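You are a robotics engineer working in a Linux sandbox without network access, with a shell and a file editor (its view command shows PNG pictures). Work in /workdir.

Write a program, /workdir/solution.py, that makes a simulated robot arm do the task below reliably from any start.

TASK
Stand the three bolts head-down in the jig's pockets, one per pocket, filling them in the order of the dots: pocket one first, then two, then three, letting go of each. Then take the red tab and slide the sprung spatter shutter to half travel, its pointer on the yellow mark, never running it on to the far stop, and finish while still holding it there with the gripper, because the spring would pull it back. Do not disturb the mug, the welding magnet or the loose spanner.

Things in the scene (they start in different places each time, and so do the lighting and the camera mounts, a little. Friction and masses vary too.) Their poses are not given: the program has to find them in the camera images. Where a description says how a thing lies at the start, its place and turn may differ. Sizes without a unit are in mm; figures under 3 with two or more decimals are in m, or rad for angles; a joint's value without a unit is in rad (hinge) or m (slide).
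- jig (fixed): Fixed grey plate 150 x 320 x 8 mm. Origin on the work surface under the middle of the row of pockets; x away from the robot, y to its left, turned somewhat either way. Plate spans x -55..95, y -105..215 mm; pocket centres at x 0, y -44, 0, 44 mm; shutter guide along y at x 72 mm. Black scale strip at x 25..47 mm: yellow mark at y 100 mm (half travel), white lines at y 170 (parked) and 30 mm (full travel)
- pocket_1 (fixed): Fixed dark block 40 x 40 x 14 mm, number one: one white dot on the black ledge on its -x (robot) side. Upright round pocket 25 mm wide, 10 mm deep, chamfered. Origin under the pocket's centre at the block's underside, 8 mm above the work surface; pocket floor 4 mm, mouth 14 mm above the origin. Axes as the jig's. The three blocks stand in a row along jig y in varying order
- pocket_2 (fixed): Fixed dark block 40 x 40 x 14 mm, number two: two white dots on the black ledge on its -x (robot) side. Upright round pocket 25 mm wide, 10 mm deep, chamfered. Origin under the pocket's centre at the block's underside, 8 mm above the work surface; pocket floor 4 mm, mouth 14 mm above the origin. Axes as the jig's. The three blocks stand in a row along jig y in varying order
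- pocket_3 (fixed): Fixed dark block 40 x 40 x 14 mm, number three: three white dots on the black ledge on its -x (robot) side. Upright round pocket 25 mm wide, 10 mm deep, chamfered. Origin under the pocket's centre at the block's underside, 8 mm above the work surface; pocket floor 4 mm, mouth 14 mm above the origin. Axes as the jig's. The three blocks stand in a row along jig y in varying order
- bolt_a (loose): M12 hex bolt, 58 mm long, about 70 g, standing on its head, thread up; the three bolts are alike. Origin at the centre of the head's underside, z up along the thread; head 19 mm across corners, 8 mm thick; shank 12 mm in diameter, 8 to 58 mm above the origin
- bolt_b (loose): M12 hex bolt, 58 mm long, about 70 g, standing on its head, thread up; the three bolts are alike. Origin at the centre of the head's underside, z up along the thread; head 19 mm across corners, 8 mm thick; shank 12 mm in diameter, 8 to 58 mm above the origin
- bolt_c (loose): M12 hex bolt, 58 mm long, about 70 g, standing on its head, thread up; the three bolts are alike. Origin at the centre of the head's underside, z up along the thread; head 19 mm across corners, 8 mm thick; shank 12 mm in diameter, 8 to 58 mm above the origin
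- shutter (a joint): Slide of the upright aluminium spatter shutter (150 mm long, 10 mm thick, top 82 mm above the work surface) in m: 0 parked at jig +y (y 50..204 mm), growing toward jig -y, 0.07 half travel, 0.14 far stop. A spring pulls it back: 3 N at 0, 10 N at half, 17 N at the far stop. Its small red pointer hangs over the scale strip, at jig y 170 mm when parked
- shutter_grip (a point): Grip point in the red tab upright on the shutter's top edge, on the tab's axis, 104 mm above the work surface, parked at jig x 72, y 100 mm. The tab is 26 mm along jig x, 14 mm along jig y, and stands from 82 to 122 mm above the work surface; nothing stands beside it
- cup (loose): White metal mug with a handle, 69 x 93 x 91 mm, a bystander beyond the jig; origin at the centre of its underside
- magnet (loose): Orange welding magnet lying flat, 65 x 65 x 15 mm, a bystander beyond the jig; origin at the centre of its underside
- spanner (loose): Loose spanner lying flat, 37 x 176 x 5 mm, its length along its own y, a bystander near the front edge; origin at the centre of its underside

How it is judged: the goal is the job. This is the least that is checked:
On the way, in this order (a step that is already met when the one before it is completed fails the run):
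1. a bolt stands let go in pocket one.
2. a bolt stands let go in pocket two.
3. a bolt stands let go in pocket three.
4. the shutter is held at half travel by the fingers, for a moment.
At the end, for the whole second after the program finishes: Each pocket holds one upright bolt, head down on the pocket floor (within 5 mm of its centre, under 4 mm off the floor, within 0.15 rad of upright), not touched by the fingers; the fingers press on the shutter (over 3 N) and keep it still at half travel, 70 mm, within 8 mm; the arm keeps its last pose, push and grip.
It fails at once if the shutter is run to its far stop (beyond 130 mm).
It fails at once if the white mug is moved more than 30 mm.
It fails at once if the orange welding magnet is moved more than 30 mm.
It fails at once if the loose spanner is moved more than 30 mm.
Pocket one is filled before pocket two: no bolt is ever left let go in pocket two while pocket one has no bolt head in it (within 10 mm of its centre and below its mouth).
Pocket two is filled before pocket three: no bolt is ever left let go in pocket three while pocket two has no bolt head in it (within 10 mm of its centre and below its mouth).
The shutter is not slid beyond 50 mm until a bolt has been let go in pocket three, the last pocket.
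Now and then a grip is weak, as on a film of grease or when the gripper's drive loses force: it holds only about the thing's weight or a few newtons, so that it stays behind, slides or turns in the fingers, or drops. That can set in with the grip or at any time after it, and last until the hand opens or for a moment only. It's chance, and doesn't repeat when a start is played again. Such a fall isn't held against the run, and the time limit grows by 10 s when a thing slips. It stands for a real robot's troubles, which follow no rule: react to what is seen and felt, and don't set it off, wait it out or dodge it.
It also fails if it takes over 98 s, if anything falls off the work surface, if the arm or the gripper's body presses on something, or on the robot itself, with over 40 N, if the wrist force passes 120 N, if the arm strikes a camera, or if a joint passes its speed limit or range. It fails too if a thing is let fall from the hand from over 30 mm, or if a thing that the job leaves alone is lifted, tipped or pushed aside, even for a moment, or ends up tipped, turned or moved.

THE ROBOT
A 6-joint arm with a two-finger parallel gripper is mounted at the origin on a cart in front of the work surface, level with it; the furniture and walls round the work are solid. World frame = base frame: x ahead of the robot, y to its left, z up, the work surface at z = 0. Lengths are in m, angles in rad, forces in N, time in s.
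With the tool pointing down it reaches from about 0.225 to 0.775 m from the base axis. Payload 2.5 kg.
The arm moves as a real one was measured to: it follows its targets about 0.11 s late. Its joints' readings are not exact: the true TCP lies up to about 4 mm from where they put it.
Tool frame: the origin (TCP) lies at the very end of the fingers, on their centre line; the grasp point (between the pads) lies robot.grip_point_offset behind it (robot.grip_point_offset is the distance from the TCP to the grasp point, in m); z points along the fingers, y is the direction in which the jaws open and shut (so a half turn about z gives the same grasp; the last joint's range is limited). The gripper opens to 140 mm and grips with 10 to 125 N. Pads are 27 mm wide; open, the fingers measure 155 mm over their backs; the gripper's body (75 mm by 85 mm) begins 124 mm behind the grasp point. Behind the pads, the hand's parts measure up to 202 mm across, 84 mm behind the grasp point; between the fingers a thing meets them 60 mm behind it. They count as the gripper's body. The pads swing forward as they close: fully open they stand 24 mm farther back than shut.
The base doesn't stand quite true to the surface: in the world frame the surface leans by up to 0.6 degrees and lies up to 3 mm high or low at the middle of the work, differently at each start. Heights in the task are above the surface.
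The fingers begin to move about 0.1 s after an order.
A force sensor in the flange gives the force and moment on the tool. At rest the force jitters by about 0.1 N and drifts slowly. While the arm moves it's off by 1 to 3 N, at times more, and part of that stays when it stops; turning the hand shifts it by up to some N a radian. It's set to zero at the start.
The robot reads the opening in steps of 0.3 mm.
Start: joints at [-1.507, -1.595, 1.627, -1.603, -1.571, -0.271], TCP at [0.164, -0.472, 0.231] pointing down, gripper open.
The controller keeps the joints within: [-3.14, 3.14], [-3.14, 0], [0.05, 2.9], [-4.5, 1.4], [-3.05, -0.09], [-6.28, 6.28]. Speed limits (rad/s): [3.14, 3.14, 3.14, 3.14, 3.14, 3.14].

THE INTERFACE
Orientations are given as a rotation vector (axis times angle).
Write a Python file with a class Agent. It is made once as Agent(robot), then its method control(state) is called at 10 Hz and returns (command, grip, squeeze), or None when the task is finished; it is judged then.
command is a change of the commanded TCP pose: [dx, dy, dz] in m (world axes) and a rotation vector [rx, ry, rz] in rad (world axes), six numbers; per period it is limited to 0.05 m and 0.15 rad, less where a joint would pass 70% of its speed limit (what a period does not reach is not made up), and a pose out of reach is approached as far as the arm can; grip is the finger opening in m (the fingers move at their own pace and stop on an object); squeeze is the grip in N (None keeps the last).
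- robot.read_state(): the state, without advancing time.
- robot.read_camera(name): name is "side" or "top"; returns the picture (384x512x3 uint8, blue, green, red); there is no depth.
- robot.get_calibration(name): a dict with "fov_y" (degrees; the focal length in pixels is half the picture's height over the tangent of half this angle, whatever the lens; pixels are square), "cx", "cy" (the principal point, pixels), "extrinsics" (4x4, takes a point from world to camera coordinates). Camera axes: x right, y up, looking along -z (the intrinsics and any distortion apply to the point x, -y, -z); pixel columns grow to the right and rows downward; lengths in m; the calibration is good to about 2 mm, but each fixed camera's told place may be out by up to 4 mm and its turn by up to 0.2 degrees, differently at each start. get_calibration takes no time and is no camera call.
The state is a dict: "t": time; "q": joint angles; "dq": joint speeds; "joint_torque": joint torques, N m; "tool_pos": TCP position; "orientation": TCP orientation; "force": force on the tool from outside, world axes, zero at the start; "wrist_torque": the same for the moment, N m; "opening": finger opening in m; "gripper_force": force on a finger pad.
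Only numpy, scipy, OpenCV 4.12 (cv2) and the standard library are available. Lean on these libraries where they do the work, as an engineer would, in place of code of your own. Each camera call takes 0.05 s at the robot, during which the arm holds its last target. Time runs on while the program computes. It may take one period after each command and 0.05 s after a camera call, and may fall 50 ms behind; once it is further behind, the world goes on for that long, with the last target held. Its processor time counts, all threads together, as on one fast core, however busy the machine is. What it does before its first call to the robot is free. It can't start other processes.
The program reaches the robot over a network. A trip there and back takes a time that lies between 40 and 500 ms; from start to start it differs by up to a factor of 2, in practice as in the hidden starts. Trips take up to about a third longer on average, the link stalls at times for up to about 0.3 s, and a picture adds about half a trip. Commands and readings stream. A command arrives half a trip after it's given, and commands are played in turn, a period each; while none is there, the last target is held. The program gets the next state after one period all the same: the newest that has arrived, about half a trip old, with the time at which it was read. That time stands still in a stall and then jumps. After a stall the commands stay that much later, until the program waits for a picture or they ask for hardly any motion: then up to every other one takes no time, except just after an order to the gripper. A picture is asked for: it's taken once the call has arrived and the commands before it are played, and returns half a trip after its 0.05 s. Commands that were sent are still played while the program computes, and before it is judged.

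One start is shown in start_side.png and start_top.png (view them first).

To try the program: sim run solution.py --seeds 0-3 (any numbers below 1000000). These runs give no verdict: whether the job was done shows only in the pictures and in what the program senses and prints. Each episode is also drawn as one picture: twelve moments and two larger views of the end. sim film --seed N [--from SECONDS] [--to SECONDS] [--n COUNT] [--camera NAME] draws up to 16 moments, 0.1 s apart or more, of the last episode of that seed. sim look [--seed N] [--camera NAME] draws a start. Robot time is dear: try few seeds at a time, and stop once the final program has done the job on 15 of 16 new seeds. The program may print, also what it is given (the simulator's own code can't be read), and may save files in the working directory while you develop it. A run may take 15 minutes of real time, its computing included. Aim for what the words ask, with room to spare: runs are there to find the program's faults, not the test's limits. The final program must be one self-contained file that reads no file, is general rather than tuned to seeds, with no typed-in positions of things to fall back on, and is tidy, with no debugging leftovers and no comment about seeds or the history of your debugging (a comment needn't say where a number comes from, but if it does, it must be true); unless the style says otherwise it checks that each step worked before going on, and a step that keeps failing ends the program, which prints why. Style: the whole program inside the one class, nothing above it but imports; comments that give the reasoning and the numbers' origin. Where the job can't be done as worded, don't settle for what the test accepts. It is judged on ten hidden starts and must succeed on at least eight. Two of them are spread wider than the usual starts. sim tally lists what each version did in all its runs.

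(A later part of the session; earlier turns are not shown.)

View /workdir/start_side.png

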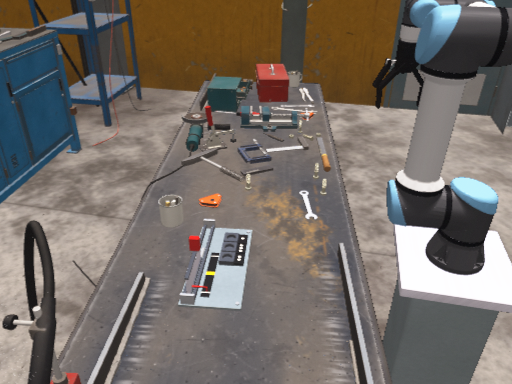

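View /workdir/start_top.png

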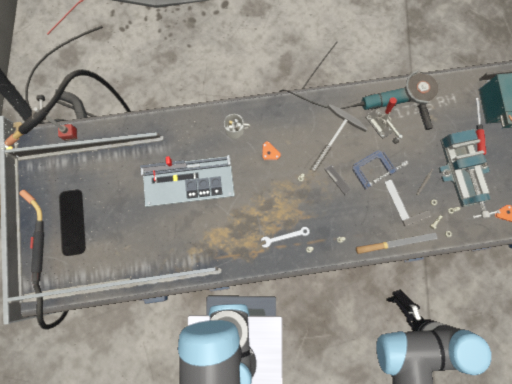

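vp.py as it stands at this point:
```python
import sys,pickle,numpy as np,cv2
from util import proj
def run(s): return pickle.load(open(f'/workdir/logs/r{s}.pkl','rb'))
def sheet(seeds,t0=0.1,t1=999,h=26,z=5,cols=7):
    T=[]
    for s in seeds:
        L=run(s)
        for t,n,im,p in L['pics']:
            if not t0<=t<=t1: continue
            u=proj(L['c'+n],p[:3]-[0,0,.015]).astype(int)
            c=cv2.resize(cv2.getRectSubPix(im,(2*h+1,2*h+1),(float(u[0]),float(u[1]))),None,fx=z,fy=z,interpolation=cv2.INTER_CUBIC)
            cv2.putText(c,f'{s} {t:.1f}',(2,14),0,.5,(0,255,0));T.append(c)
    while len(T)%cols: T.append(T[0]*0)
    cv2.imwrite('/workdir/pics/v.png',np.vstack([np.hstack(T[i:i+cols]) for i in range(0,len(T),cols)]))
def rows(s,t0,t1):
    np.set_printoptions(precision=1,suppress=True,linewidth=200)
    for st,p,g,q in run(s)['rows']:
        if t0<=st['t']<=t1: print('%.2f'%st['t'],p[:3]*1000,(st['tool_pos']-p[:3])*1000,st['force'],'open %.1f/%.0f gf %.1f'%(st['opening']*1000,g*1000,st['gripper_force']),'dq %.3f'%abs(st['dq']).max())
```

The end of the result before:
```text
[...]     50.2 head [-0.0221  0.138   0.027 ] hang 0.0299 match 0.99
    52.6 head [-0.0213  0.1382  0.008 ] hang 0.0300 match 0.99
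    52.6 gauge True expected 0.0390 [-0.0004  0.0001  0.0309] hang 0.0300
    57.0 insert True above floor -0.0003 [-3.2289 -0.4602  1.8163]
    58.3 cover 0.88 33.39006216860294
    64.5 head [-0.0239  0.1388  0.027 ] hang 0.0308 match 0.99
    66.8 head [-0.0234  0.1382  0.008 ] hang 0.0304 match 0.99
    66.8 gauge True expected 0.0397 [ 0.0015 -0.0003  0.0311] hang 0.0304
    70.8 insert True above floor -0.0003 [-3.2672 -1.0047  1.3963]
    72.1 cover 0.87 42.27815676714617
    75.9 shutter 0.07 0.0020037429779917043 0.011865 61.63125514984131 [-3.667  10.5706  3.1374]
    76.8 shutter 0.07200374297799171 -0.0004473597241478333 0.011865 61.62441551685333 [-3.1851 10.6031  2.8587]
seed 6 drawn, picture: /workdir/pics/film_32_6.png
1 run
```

```bash
cd /workdir; sim film --seed 5 --from 26 --to 41 --n 16 --camera side; python3 -c "
from vp import *
rows(5,30,38.5)"; ls -t pics | head -2
```

```text
picture: /workdir/pics/part_0_5.png
30.02 [538.6  45.1 105. ] [ -1.2  -9.9 -45.5] [ 0.2 -4.4 -0.7] open 8.5/0 gf 31.7 dq 0.632
30.12 [540.  55. 105.] [ -2.2 -18.8 -23.3] [ 0.8 -3.7 -0.6] open 8.5/0 gf 31.7 dq 0.495
30.22 [541.4  64.9 105. ] [ -3.  -24.8  -8.2] [-0.3 -4.1  0.4] open 8.5/0 gf 31.7 dq 0.753
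30.32 [542.8  74.7 105. ] [ -3.5 -27.6  -1.2] [-0.6 -5.3  0.2] open 8.5/0 gf 31.7 dq 1.206
30.42 [544.2  84.6 105. ] [ -3.8 -28.1  -0.1] [-0.6 -4.5 -0.7] open 8.5/0 gf 31.7 dq 1.343
30.52 [545.6  94.5 105. ] [ -3.9 -28.1  -0.1] [-0.9 -3.5 -1. ] open 8.5/0 gf 31.7 dq 1.367
30.62 [547.  104.4 105. ] [ -3.9 -28.1  -0. ] [-0.1 -3.9  0.2] open 8.5/0 gf 31.7 dq 1.370
30.72 [548.3 114.2 105. ] [ -3.9 -28.1  -0.1] [ 0.7 -3.  -0.3] open 8.5/0 gf 31.7 dq 1.370
30.82 [549.7 124.1 105. ] [ -3.9 -28.1  -0.1] [-0.3 -3.8  0.2] open 8.5/0 gf 31.7 dq 1.369
30.92 [551.1 134.  105. ] [ -3.9 -28.1  -0.1] [-1.2 -3.6 -0.9] open 8.5/0 gf 31.7 dq 1.367
31.02 [552.5 143.9 105. ] [ -3.9 -28.1  -0. ] [-0.1 -3.5  0.3] open 8.5/0 gf 31.7 dq 1.366
31.12 [553.9 153.8 105. ] [ -3.9 -28.1  -0.1] [-1.8 -3.5 -0.1] open 8.5/0 gf 31.7 dq 1.364
31.22 [555.3 163.6 105. ] [ -3.9 -28.1  -0.1] [-1.8 -4.4 -0.9] open 8.5/0 gf 31.7 dq 1.362
31.32 [556.7 173.5 105. ] [ -3.9 -28.1  -0.1] [ 0.1 -2.9 -0.3] open 8.5/0 gf 31.7 dq 1.361
31.42 [558.1 183.4 105. ] [ -3.9 -28.1  -0.1] [-0.8 -0.8 -1.3] open 8.5/0 gf 31.7 dq 1.358
31.52 [559.4 193.3 105. ] [ -3.9 -28.1  -0.1] [-1.1 -2.7  0.4] open 8.5/0 gf 31.7 dq 1.358
31.62 [560.8 203.1 105. ] [ -3.9 -28.1  -0.1] [-1.8 -2.4 -1.9] open 8.5/0 gf 31.7 dq 1.354
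31.72 [562.2 213.  105. ] [ -3.9 -28.1  -0.1] [-0.6 -2.  -1.3] open 8.5/0 gf 31.7 dq 1.354
31.82 [563.6 222.9 105. ] [ -3.9 -28.1  -0.1] [-0.1 -1.3 -0.6] open 8.5/0 gf 31.7 dq 1.351
31.92 [565.  232.8 105. ] [ -3.9 -28.1  -0.1] [-0.4 -1.4 -0.4] open 8.5/0 gf 31.7 dq 1.349
32.02 [566.4 242.7 105. ] [ -3.9 -28.1  -0.1] [-0.1 -0.3  0.2] open 8.5/0 gf 31.7 dq 1.348
32.12 [567.8 252.5 105. ] [ -3.9 -28.1  -0.1] [-0.8 -0.3 -1.8] open 8.5/0 gf 31.7 dq 1.345
32.22 [569.1 262.4 105. ] [ -3.9 -28.1  -0.1] [ 1.2  0.5 -0.8] open 8.5/0 gf 31.7 dq 1.343
32.32 [570.5 272.3 105. ] [ -3.9 -28.1  -0.1] [ 1.6  0.5 -0.4] open 8.5/0 gf 31.7 dq 1.341
32.42 [571.5 278.9  95.4] [ -3.5 -24.9   9.5] [ 0.2 -1.1 -0.8] open 8.5/0 gf 31.7 dq 1.339
32.52 [571.9 282.2  76.3] [ -2.6 -18.3  28.7] [ 0.7 -0.9 -0.1] open 8.5/0 gf 31.7 dq 1.336
32.62 [571.9 282.2  47.5] [-1.  -9.3 54.7] [ 1.7 -0.1  0.8] open 8.5/0 gf 31.7 dq 1.024
32.72 [571.9 282.2  28.4] [-0.1 -3.2 62.7] [ 0.6 -0.2 -0.9] open 8.5/0 gf 31.7 dq 0.603
32.82 [571.9 282.2  18.8] [ 0.6 -0.3 51.6] [ 2.5 -0.   0.2] open 8.5/0 gf 31.7 dq 0.587
32.92 [571.9 282.2  18.8] [ 0.  -0.  26.8] [ 2.1 -0.7 -2.4] open 8.5/0 gf 31.7 dq 0.501
33.02 [571.9 282.2  18.8] [-0.3 -0.1  9.3] [ 1.5 -0.1 -1.3] open 8.5/0 gf 31.7 dq 0.302
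33.12 [571.9 282.2  18.8] [-0.4 -0.1  1.3] [ 2.  -0.6 -1.4] open 8.5/0 gf 31.7 dq 0.083
33.22 [571.9 282.2  17.6] [-0.2 -0.1  1.2] [ 2.3 -0.7 -0.5] open 8.5/0 gf 31.7 dq 0.016
33.32 [571.9 282.2  16.4] [-0.1 -0.   2.3] [ 2.4 -0.3 -0.5] open 8.5/0 gf 31.7 dq 0.002
33.42 [571.9 282.2  15.9] [-0.   0.   2.5] [ 1.9 -1.  -0.2] open 8.5/0 gf 31.7 dq 0.020
33.52 [571.9 282.2  14.8] [-0.  -0.   2.5] [ 1.9 -0.6 -0.8] open 8.5/0 gf 31.7 dq 0.028
33.62 [571.9 282.2  13.9] [ 0.  -0.   2.5] [ 1.2 -0.9  1.7] open 8.5/0 gf 31.9 dq 0.018
33.72 [571.9 282.2  17. ] [ 0.3  0.  -1. ] [ 0.9 -1.9  6.3] open 8.5/0 gf 32.2 dq 0.025
33.82 [571.9 282.2  17. ] [ 0.6  0.  -1.5] [ 0.6 -2.7 11. ] open 8.5/0 gf 32.6 dq 0.023
33.92 [571.9 282.2  17. ] [ 0.6  0.1 -1.1] [ 2.5 -0.1  4.8] open 8.5/0 gf 32.1 dq 0.040
34.02 [571.9 282.2  17. ] [ 0.1  0.  -0.2] [1.8 0.1 0.6] open 8.5/0 gf 31.7 dq 0.020
34.12 [571.9 282.2  17. ] [ 0.  -0.  -0.1] [1.4 0.4 0.3] open 8.5/0 gf 31.7 dq 0.005
34.22 [571.9 282.2  17. ] [-0.  -0.  -0.1] [2.  0.1 0.2] open 8.5/32 gf 31.7 dq 0.001
34.32 [571.9 282.2  17. ] [-0.  -0.  -0.1] [ 1.7 -0.2  0.1] open 8.5/32 gf 31.7 dq 0.001
34.42 [571.9 282.2  17. ] [-0.1 -0.  -0.1] [1.8 0.1 0.1] open 10.8/32 gf 5.1 dq 0.001
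34.52 [571.9 282.2  16.3] [0.  0.  0.7] [ 1.6 -0.1  0.6] open 31.5/32 gf 0.0 dq 0.000
34.62 [571.9 282.2  15.9] [ 0. -0.  1.] [1.8 0.  0.6] open 31.9/32 gf 0.0 dq 0.001
34.72 [571.9 282.2  16.1] [0.  0.  0.7] [1.6 0.4 0.7] open 31.9/32 gf 0.0 dq 0.010
34.82 [571.9 282.2  17.4] [-0.   0.3 -1.1] [1.8 0.2 0.9] open 31.9/32 gf 0.0 dq 0.227
34.92 [571.9 282.2  18.6] [-0.1  0.5 -2.8] [2.  0.2 0.2] open 31.9/32 gf 0.0 dq 0.564
35.02 [571.9 282.2  19.9] [-0.2  0.6 -4.1] [ 1.5  1.4 -0.4] open 31.9/32 gf 0.0 dq 0.939
35.12 [571.9 282.2  21.2] [-0.3  0.3 -4.6] [ 1.3  0.2 -0.2] open 31.9/32 gf 0.0 dq 1.089
35.22 [571.9 282.2  22.5] [-0.3  0.2 -4.7] [ 1.7 -1.9 -0.5] open 31.9/32 gf 0.0 dq 1.133
35.32 [571.9 282.2  23.4] [-0.3  0.2 -4.4] [ 1.2 -1.7  1.4] open 31.9/32 gf 0.0 dq 1.146
35.42 [571.9 282.2  23.8] [-0.4  0.3 -3.5] [ 1.6 -2.   1.3] open 31.9/32 gf 0.0 dq 1.140
35.52 [571.9 282.2  23.8] [-0.5  0.1 -2.4] [ 0.9 -3.3 -0. ] open 31.9/32 gf 0.0 dq 0.884
35.62 [571.9 282.2  23.8] [-0.3 -0.2 -1.3] [ 0.4 -4.   0.1] open 31.9/32 gf 0.0 dq 0.526
35.72 [571.9 282.2  23.8] [-0.2 -0.4 -0.7] [ 0.2 -3.7 -0.2] open 31.9/32 gf 0.0 dq 0.156
35.82 [571.9 282.2  22.6] [-0.  -0.2  1. ] [ 0.4 -3.4  0.1] open 31.9/32 gf 0.0 dq 0.027
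35.92 [571.9 282.2  21.4] [ 0.  -0.1  2.3] [ 0.7 -3.2  0.2] open 31.9/32 gf 0.0 dq 0.005
36.02 [571.9 282.2  21. ] [ 0.  -0.   2.5] [ 0.9 -3.3  0.1] open 31.9/32 gf 0.0 dq 0.020
36.12 [571.9 282.2  20. ] [ 0.  -0.   2.5] [ 1.3 -3.1  0.2] open 31.9/32 gf 0.0 dq 0.029
36.22 [571.9 282.2  19. ] [-0.  -0.   2.5] [ 1.2 -3.4  0.3] open 31.9/32 gf 0.0 dq 0.016
36.32 [571.9 282.2  18.3] [0.  0.  2.5] [ 1.4 -3.   0.8] open 31.9/32 gf 0.0 dq 0.022
36.42 [571.9 282.2  17.4] [ 0.  -0.   2.5] [ 1.1 -3.3  0.4] open 31.9/32 gf 0.0 dq 0.026
36.52 [571.9 282.2  16.5] [ 0.  -0.   2.5] [ 1.2 -3.7  0.9] open 31.9/32 gf 0.0 dq 0.020
36.62 [571.9 282.2  15.7] [ 0.  -0.   2.5] [ 0.8 -3.7  0.5] open 31.9/32 gf 0.0 dq 0.023
36.72 [571.9 282.2  14.8] [ 0.  -0.   2.5] [ 0.7 -3.9  0.6] open 31.9/32 gf 0.0 dq 0.023
36.82 [571.9 282.2  14.1] [0.  0.  2.5] [ 0.2 -5.2  3.5] open 31.9/32 gf 1.5 dq 0.022
36.92 [571.9 282.2  17.7] [ 0.2  0.1 -1.5] [-5.2 -9.5 12.9] open 31.9/32 gf 6.2 dq 0.018
37.02 [571.9 282.2  17.7] [ 0.4  0.2 -1.8] [-12.2 -15.3  24. ] open 32.2/32 gf 11.9 dq 0.015
37.12 [571.9 282.2  17.7] [ 0.3  0.1 -1.4] [-6.8 -8.9 11.6] open 31.9/32 gf 5.8 dq 0.047
37.22 [571.9 282.2  17.7] [ 0.1 -0.  -0.3] [ 0.6 -4.   0.7] open 31.9/32 gf 0.0 dq 0.023
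37.32 [571.9 282.2  17.7] [ 0. -0. -0.] [ 0.5 -4.1  0. ] open 31.9/32 gf 0.0 dq 0.006
37.42 [571.9 282.2  17.7] [ 0. -0.  0.] [ 0.5 -3.7  0.3] open 31.9/0 gf 0.0 dq 0.001
37.52 [571.9 282.2  17.7] [ 0. -0.  0.] [ 0.4 -3.9  0.3] open 31.9/0 gf 0.0 dq 0.001
37.62 [571.9 282.2  17.7] [ 0. -0.  0.] [ 0.5 -4.   0.1] open 31.2/0 gf 0.0 dq 0.002
37.72 [571.9 282.2  17.7] [0. 0. 0.] [ 0.  -4.3  2. ] open 8.1/0 gf 30.3 dq 0.007
37.82 [571.9 282.2  24.7] [ 0.1  0.  -6.9] [ 0.4 -4.1  1.1] open 8.1/0 gf 31.2 dq 0.001
37.92 [571.9 282.2  38.7] [  0.1   0.  -21. ] [ 0.2 -4.2  0.9] open 8.1/0 gf 31.2 dq 0.001
38.02 [571.9 282.2  52.8] [ -0.2  -0.  -33.5] [ 0.2 -3.5 -0.6] open 10.8/0 gf 3.2 dq 0.119
38.12 [571.9 282.2  59.8] [ -0.2  -0.  -32.9] [ 0.  -3.5 -0.7] open 8.8/0 gf 0.2 dq 0.293
38.22 [571.9 282.2  59.8] [ -0.2  -0.  -20.4] [-0.1 -4.9 -0.6] open 0.0/32 gf 0.0 dq 0.678
38.32 [571.9 282.2  59.8] [ 0.2 -0.1 -8.3] [ 1.2 -4.8 -0.2] open 0.0/32 gf 0.0 dq 0.966
38.42 [571.9 282.2  59.8] [ 0.9  0.  -1.1] [ 2.6 -3.8  0.6] open 1.0/32 gf 0.0 dq 0.356
part_0_5.png
film_32_6.png
```

View /workdir/pics/part_0_5.png

```bash
cd /workdir; python3 -c "
from vp import *
L=run(6)
for st,p,g,q in L['rows'][::3]:
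    if 18<st['t']<51: print('%.1f'%st['t'],(p[:3]*1000).round(),p[3:].round(2),st['force'].round(),'%.1f/%.0f %.0f'%(st['opening']*1000,g*1000,st['gripper_force']))
sheet([5,6],t0=40,t1=70)"
```

View /workdir/pics/v.png

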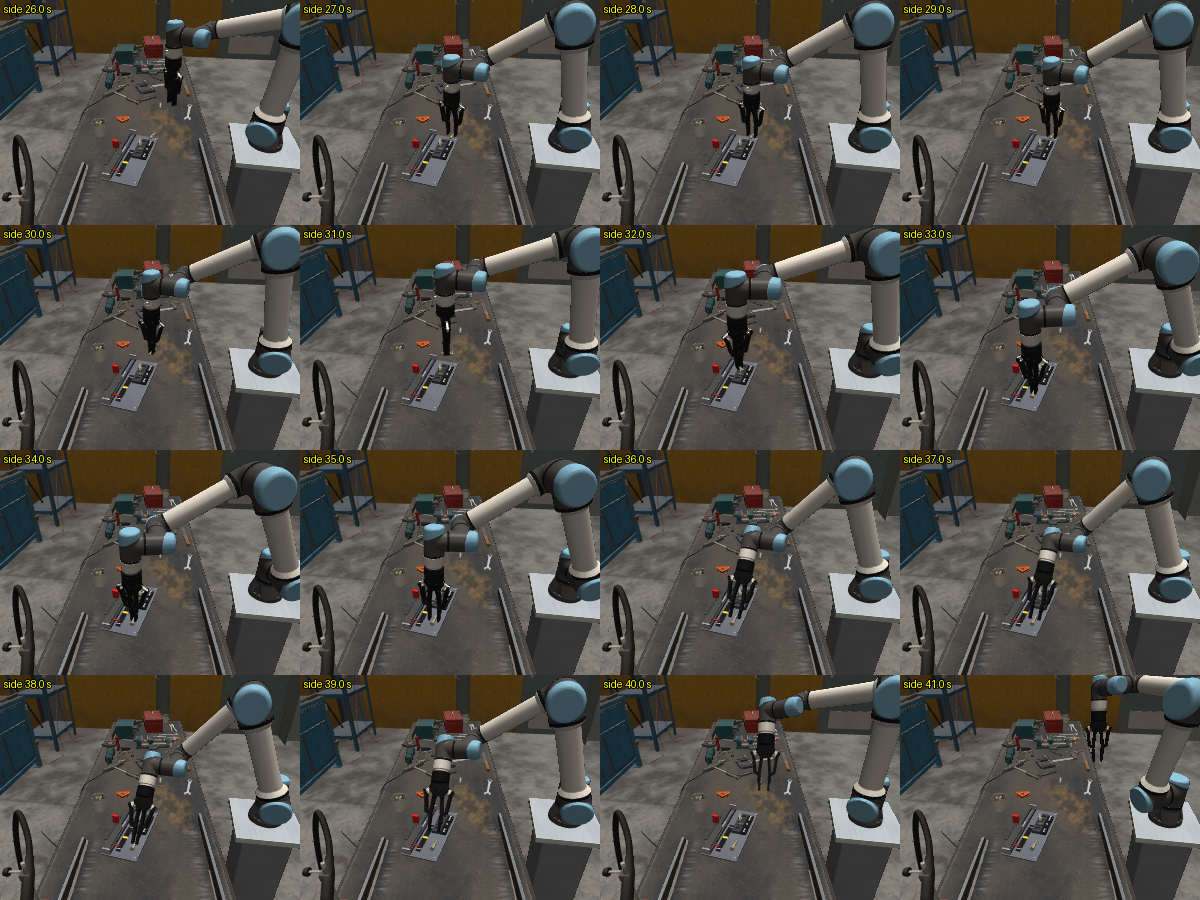

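```text
18.2 [439. 119.  57.] [-0.08  0.  ] [-3. -2. -0.] 9.8/0 17
18.5 [459. 172.  58.] [-0.08  0.  ] [-4. -0. -0.] 9.8/0 17
18.8 [461. 178.  58.] [-0.08  0.  ] [-3.  0.  1.] 29.8/0 0
19.1 [461. 178.  58.] [-0.08  0.  ] [-4. -1.  0.] 0.0/32 0
19.4 [461. 178.  58.] [-0.08  0.  ] [-4. -1.  0.] 28.5/32 0
19.7 [461. 178. 107.] [-0.08  0.  ] [-3. -1.  0.] 31.9/32 0
20.0 [449. 151. 158.] [-0.13 -0.  ] [-4. -0. -1.] 31.9/32 0
20.3 [412.  70. 168.] [-0.27 -0.  ] [-4. -0.  0.] 31.9/32 0
20.6 [375. -12. 177.] [-0.42 -0.  ] [-2. -1.  2.] 31.9/32 0
20.9 [338. -93. 187.] [-0.56 -0.  ] [-3. -0.  1.] 31.9/32 0
21.2 [ 300. -174.  196.] [-0.7 -0. ] [-3. -0. -1.] 31.9/32 0
21.5 [ 263. -255.  206.] [-0.85 -0.  ] [-1.  2.  0.] 31.9/32 0
21.8 [ 226. -337.  215.] [-0.99 -0.  ] [-1.  1.  1.] 31.9/32 0
22.1 [ 189. -418.  225.] [-1.14 -0.  ] [-2.  1. -0.] 31.9/32 0
22.4 [ 164. -472.  231.] [-1.24 -0.  ] [-0. -1. -1.] 31.9/32 0
22.7 [ 164. -472.  231.] [-1.24 -0.  ] [-1.  1. -1.] 31.9/32 0
23.0 [ 164. -472.  231.] [-1.24 -0.  ] [-0.  1.  1.] 31.9/32 0
23.3 [ 168. -463.  229.] [-1.2 -0. ] [-1.  1.  1.] 31.9/32 0
24.4 [ 200. -391.  215.] [-0.92 -0.  ] [-0. -1.  1.] 31.9/32 0
24.7 [ 236. -311.  200.] [-0.59 -0.  ] [-2.  1. -1.] 31.9/32 0
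25.0 [ 272. -230.  184.] [-0.27 -0.  ] [-1. -1. -0.] 31.9/32 0
25.3 [ 308. -149.  168.] [ 0.05 -0.  ] [-3. -1.  1.] 31.9/32 0
25.6 [344. -68. 152.] [ 0.37 -0.  ] [-4. -3. -0.] 31.9/32 0
25.9 [380.  13. 137.] [ 0.69 -0.  ] [-5. -3.  0.] 31.9/32 0
26.2 [416.  94. 121.] [ 1.01 -0.  ] [-5. -4. -1.] 31.9/32 0
26.5 [448. 165.  98.] [ 1.29 -0.  ] [-6. -5.  0.] 31.9/32 0
26.8 [452. 174.  34.] [1.33 0.  ] [-3. -3.  3.] 31.9/32 0
27.1 [452. 174.  26.] [1.33 0.  ] [-4. -5. -1.] 31.9/32 0
27.4 [452. 174.  23.] [1.33 0.  ] [-4. -5.  1.] 31.9/32 0
27.7 [452. 174.  21.] [1.33 0.  ] [-3. -5.  0.] 31.9/32 0
28.0 [452. 174.  18.] [1.33 0.  ] [-4. -5.  0.] 31.9/32 0
28.3 [452. 174.  15.] [1.33 0.  ] [-4. -4.  1.] 31.9/32 0
28.6 [452. 174.  12.] [1.33 0.  ] [-4. -4.  0.] 31.9/32 0
28.9 [452. 174.  10.] [1.33 0.  ] [-4. -5. -0.] 31.9/32 0
29.2 [452. 174.   7.] [1.33 0.  ] [-4. -5. -0.] 31.9/32 0
29.5 [452. 174.  11.] [1.33 0.  ] [-5. -5. -0.] 31.9/32 0
29.8 [452. 174.  11.] [1.33 0.  ] [-4. -5. -0.] 31.9/0 0
30.1 [452. 174.  11.] [1.33 0.  ] [-4. -5.  2.] 8.8/0 32
30.4 [452. 174.  58.] [1.33 0.  ] [-5. -6. -2.] 8.8/0 32
30.7 [452. 175. 105.] [1.21 0.  ] [-5. -3. -1.] 8.8/0 32
31.0 [454. 175. 105.] [0.85 0.  ] [-4. -4. -1.] 8.8/0 32
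31.3 [455. 175. 105.] [0.5 0. ] [-5. -3. -2.] 8.8/0 32
31.6 [456. 176. 105.] [0.14 0.  ] [-6. -3. -2.] 8.8/0 32
31.9 [457. 176. 105.] [-0.22  0.  ] [-4. -1. -0.] 8.8/0 32
32.2 [458. 177. 105.] [-0.58  0.  ] [-4.  0. -1.] 8.8/0 32
32.5 [459. 177. 105.] [-0.93  0.  ] [-2.  1. -1.] 8.8/0 32
32.8 [460. 178. 105.] [-1.29  0.  ] [-1.  0. -1.] 8.8/0 32
33.1 [461. 178.  96.] [-1.61  0.  ] [ 0. -1. -0.] 8.8/0 32
33.4 [461. 178.  32.] [-1.65  0.  ] [-1. -1.  0.] 8.8/0 32
33.7 [461. 178.  23.] [-1.65  0.  ] [-0. -0. -1.] 8.8/0 32
34.0 [461. 178.  21.] [-1.65  0.  ] [ 1. -1.  0.] 8.8/0 32
34.3 [461. 178.  18.] [-1.65  0.  ] [ 1. -1. -0.] 8.8/0 32
34.6 [461. 178.  15.] [-1.65  0.  ] [ 1. -0. -0.] 8.8/0 32
34.9 [461. 178.  13.] [-1.65  0.  ] [-0. -0. -1.] 8.8/0 32
35.2 [461. 178.  10.] [-1.65  0.  ] [ 1. -0. -1.] 8.8/0 32
35.5 [461. 178.  11.] [-1.65  0.  ] [-3. -1. 16.] 8.8/0 33
35.8 [461. 178.  11.] [-1.65  0.  ] [ 1. -1. -1.] 8.8/0 32
36.1 [461. 178.  11.] [-1.65  0.  ] [ 1. -0. -1.] 8.8/32 32
36.4 [461. 178.  17.] [-1.65  0.04] [ 1. -0.  0.] 31.9/32 0
36.7 [461. 178.  23.] [-1.65  0.34] [ 1. -1.  0.] 31.9/32 0
37.0 [461. 178.  27.] [-1.65  0.67] [ 0. -1.  1.] 31.9/32 0
37.3 [461. 178.  28.] [-1.65  0.79] [ 0. -1.  1.] 31.9/32 0
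37.6 [461. 178.  27.] [-1.65  0.79] [ 0. -0.  2.] 31.9/32 0
37.9 [461. 178.  24.] [-1.65  0.79] [ 1. -0.  2.] 31.9/32 0
38.2 [461. 178.  21.] [-1.65  0.79] [ 0. -1.  2.] 31.9/32 0
38.5 [461. 178.  19.] [-1.65  0.79] [ 0. -0.  3.] 31.9/32 0
38.8 [461. 178.  20.] [-1.65  0.79] [-3. -5. 15.] 31.9/32 6
39.1 [461. 178.  20.] [-1.65  0.79] [0. 0. 2.] 31.9/32 0
39.4 [461. 178.  20.] [-1.65  0.79] [-0. -0.  2.] 31.9/0 0
39.7 [461. 178.  28.] [-1.65  0.79] [-0. -0.  3.] 8.1/0 31
40.0 [461. 178.  64.] [-1.54  0.73] [ 1. -1. -0.] 8.1/0 31
40.3 [461. 178.  64.] [-1.23  0.58] [ 0. -0.  2.] 8.1/0 31
40.6 [461. 178.  64.] [-0.91  0.42] [-0. -0.  1.] 8.1/0 31
40.9 [461. 178.  64.] [-0.6   0.26] [-1.  1.  0.] 8.1/0 31
41.2 [461. 178.  64.] [-0.29  0.1 ] [-2. -1. -1.] 8.1/0 31
41.5 [461. 178.  64.] [ 0.03 -0.05] [-3.  0. -2.] 8.1/0 31
41.8 [461. 178.  64.] [ 0.34 -0.21] [-3.  0.  1.] 8.1/0 31
42.1 [461. 178.  64.] [ 0.66 -0.37] [-5. -2. -1.] 8.1/0 31
42.4 [461. 178.  64.] [ 0.97 -0.52] [-4. -2. -1.] 8.1/0 31
42.7 [461. 178.  64.] [ 1.28 -0.68] [-3. -3. -2.] 8.1/0 31
43.0 [461. 178.  55.] [ 1.49 -0.79] [-4. -3. -1.] 8.1/0 31
43.3 [461. 178.  51.] [ 1.49 -0.79] [-4. -4. -2.] 8.1/0 31
43.6 [461. 178.  49.] [ 1.49 -0.79] [-3. -4. -1.] 8.1/0 31
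43.9 [461. 178.  47.] [ 1.49 -0.79] [-3. -3. -2.] 8.1/0 31
44.2 [461. 178.  45.] [ 1.49 -0.79] [-3. -4. -2.] 8.1/0 31
44.5 [461. 178.  42.] [ 1.49 -0.79] [-4. -4. -2.] 8.1/0 31
44.8 [461. 178.  40.] [ 1.49 -0.79] [-3. -4. -2.] 8.1/0 31
45.1 [461. 178.  41.] [ 1.49 -0.79] [-7. -6. 18.] 8.1/0 32
45.4 [461. 178.  41.] [ 1.49 -0.79] [-3. -3.  1.] 8.1/0 31
45.9 [461. 178.  41.] [ 1.49 -0.79] [-3. -3. -1.] 12.2/42 0
46.2 [461. 178.  63.] [ 1.49 -0.79] [-3. -3. -1.] 42.0/42 0
46.5 [461. 178. 105.] [ 1.49 -0.79] [-4. -4. -3.] 42.0/42 0
46.8 [461. 179. 105.] [ 1.28 -0.68] [-4. -5. -1.] 42.0/42 0
47.1 [461. 179. 105.] [ 0.97 -0.52] [-4. -3. -2.] 42.0/42 0
47.4 [462. 180. 105.] [ 0.66 -0.37] [-4. -3. -0.] 42.0/42 0
47.7 [462. 181. 105.] [ 0.34 -0.21] [-3. -3. -1.] 42.0/42 0
48.0 [462. 182. 105.] [ 0.03 -0.05] [-4. -2. -0.] 42.0/42 0
48.3 [462. 182.  61.] [-0.08  0.  ] [-5. -1.  1.] 42.0/42 0
48.6 [462. 182.  39.] [-0.08  0.  ] [-3.  0. -0.] 42.0/42 0
48.9 [462. 182.  39.] [-0.08  0.  ] [-3. -1. -0.] 42.0/0 0
49.2 [462. 182.  39.] [-0.08  0.  ] [-3. -1.  0.] 13.6/0 0
49.5 [462. 181.  51.] [-0.08  0.  ] [-3. -1. -1.] 9.2/0 31
49.8 [461. 178.  58.] [-0.08  0.  ] [-5.  0. -1.] 9.2/0 31
50.1 [461. 178.  58.] [-0.08  0.  ] [-4. -0. -1.] 9.2/0 31
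50.6 [461. 178.  48.] [-0.08  0.  ] [-4. -0. -0.] 9.2/0 31
50.9 [461. 178.  47.] [-0.08  0.  ] [-3. -0. -1.] 9.2/0 31
```

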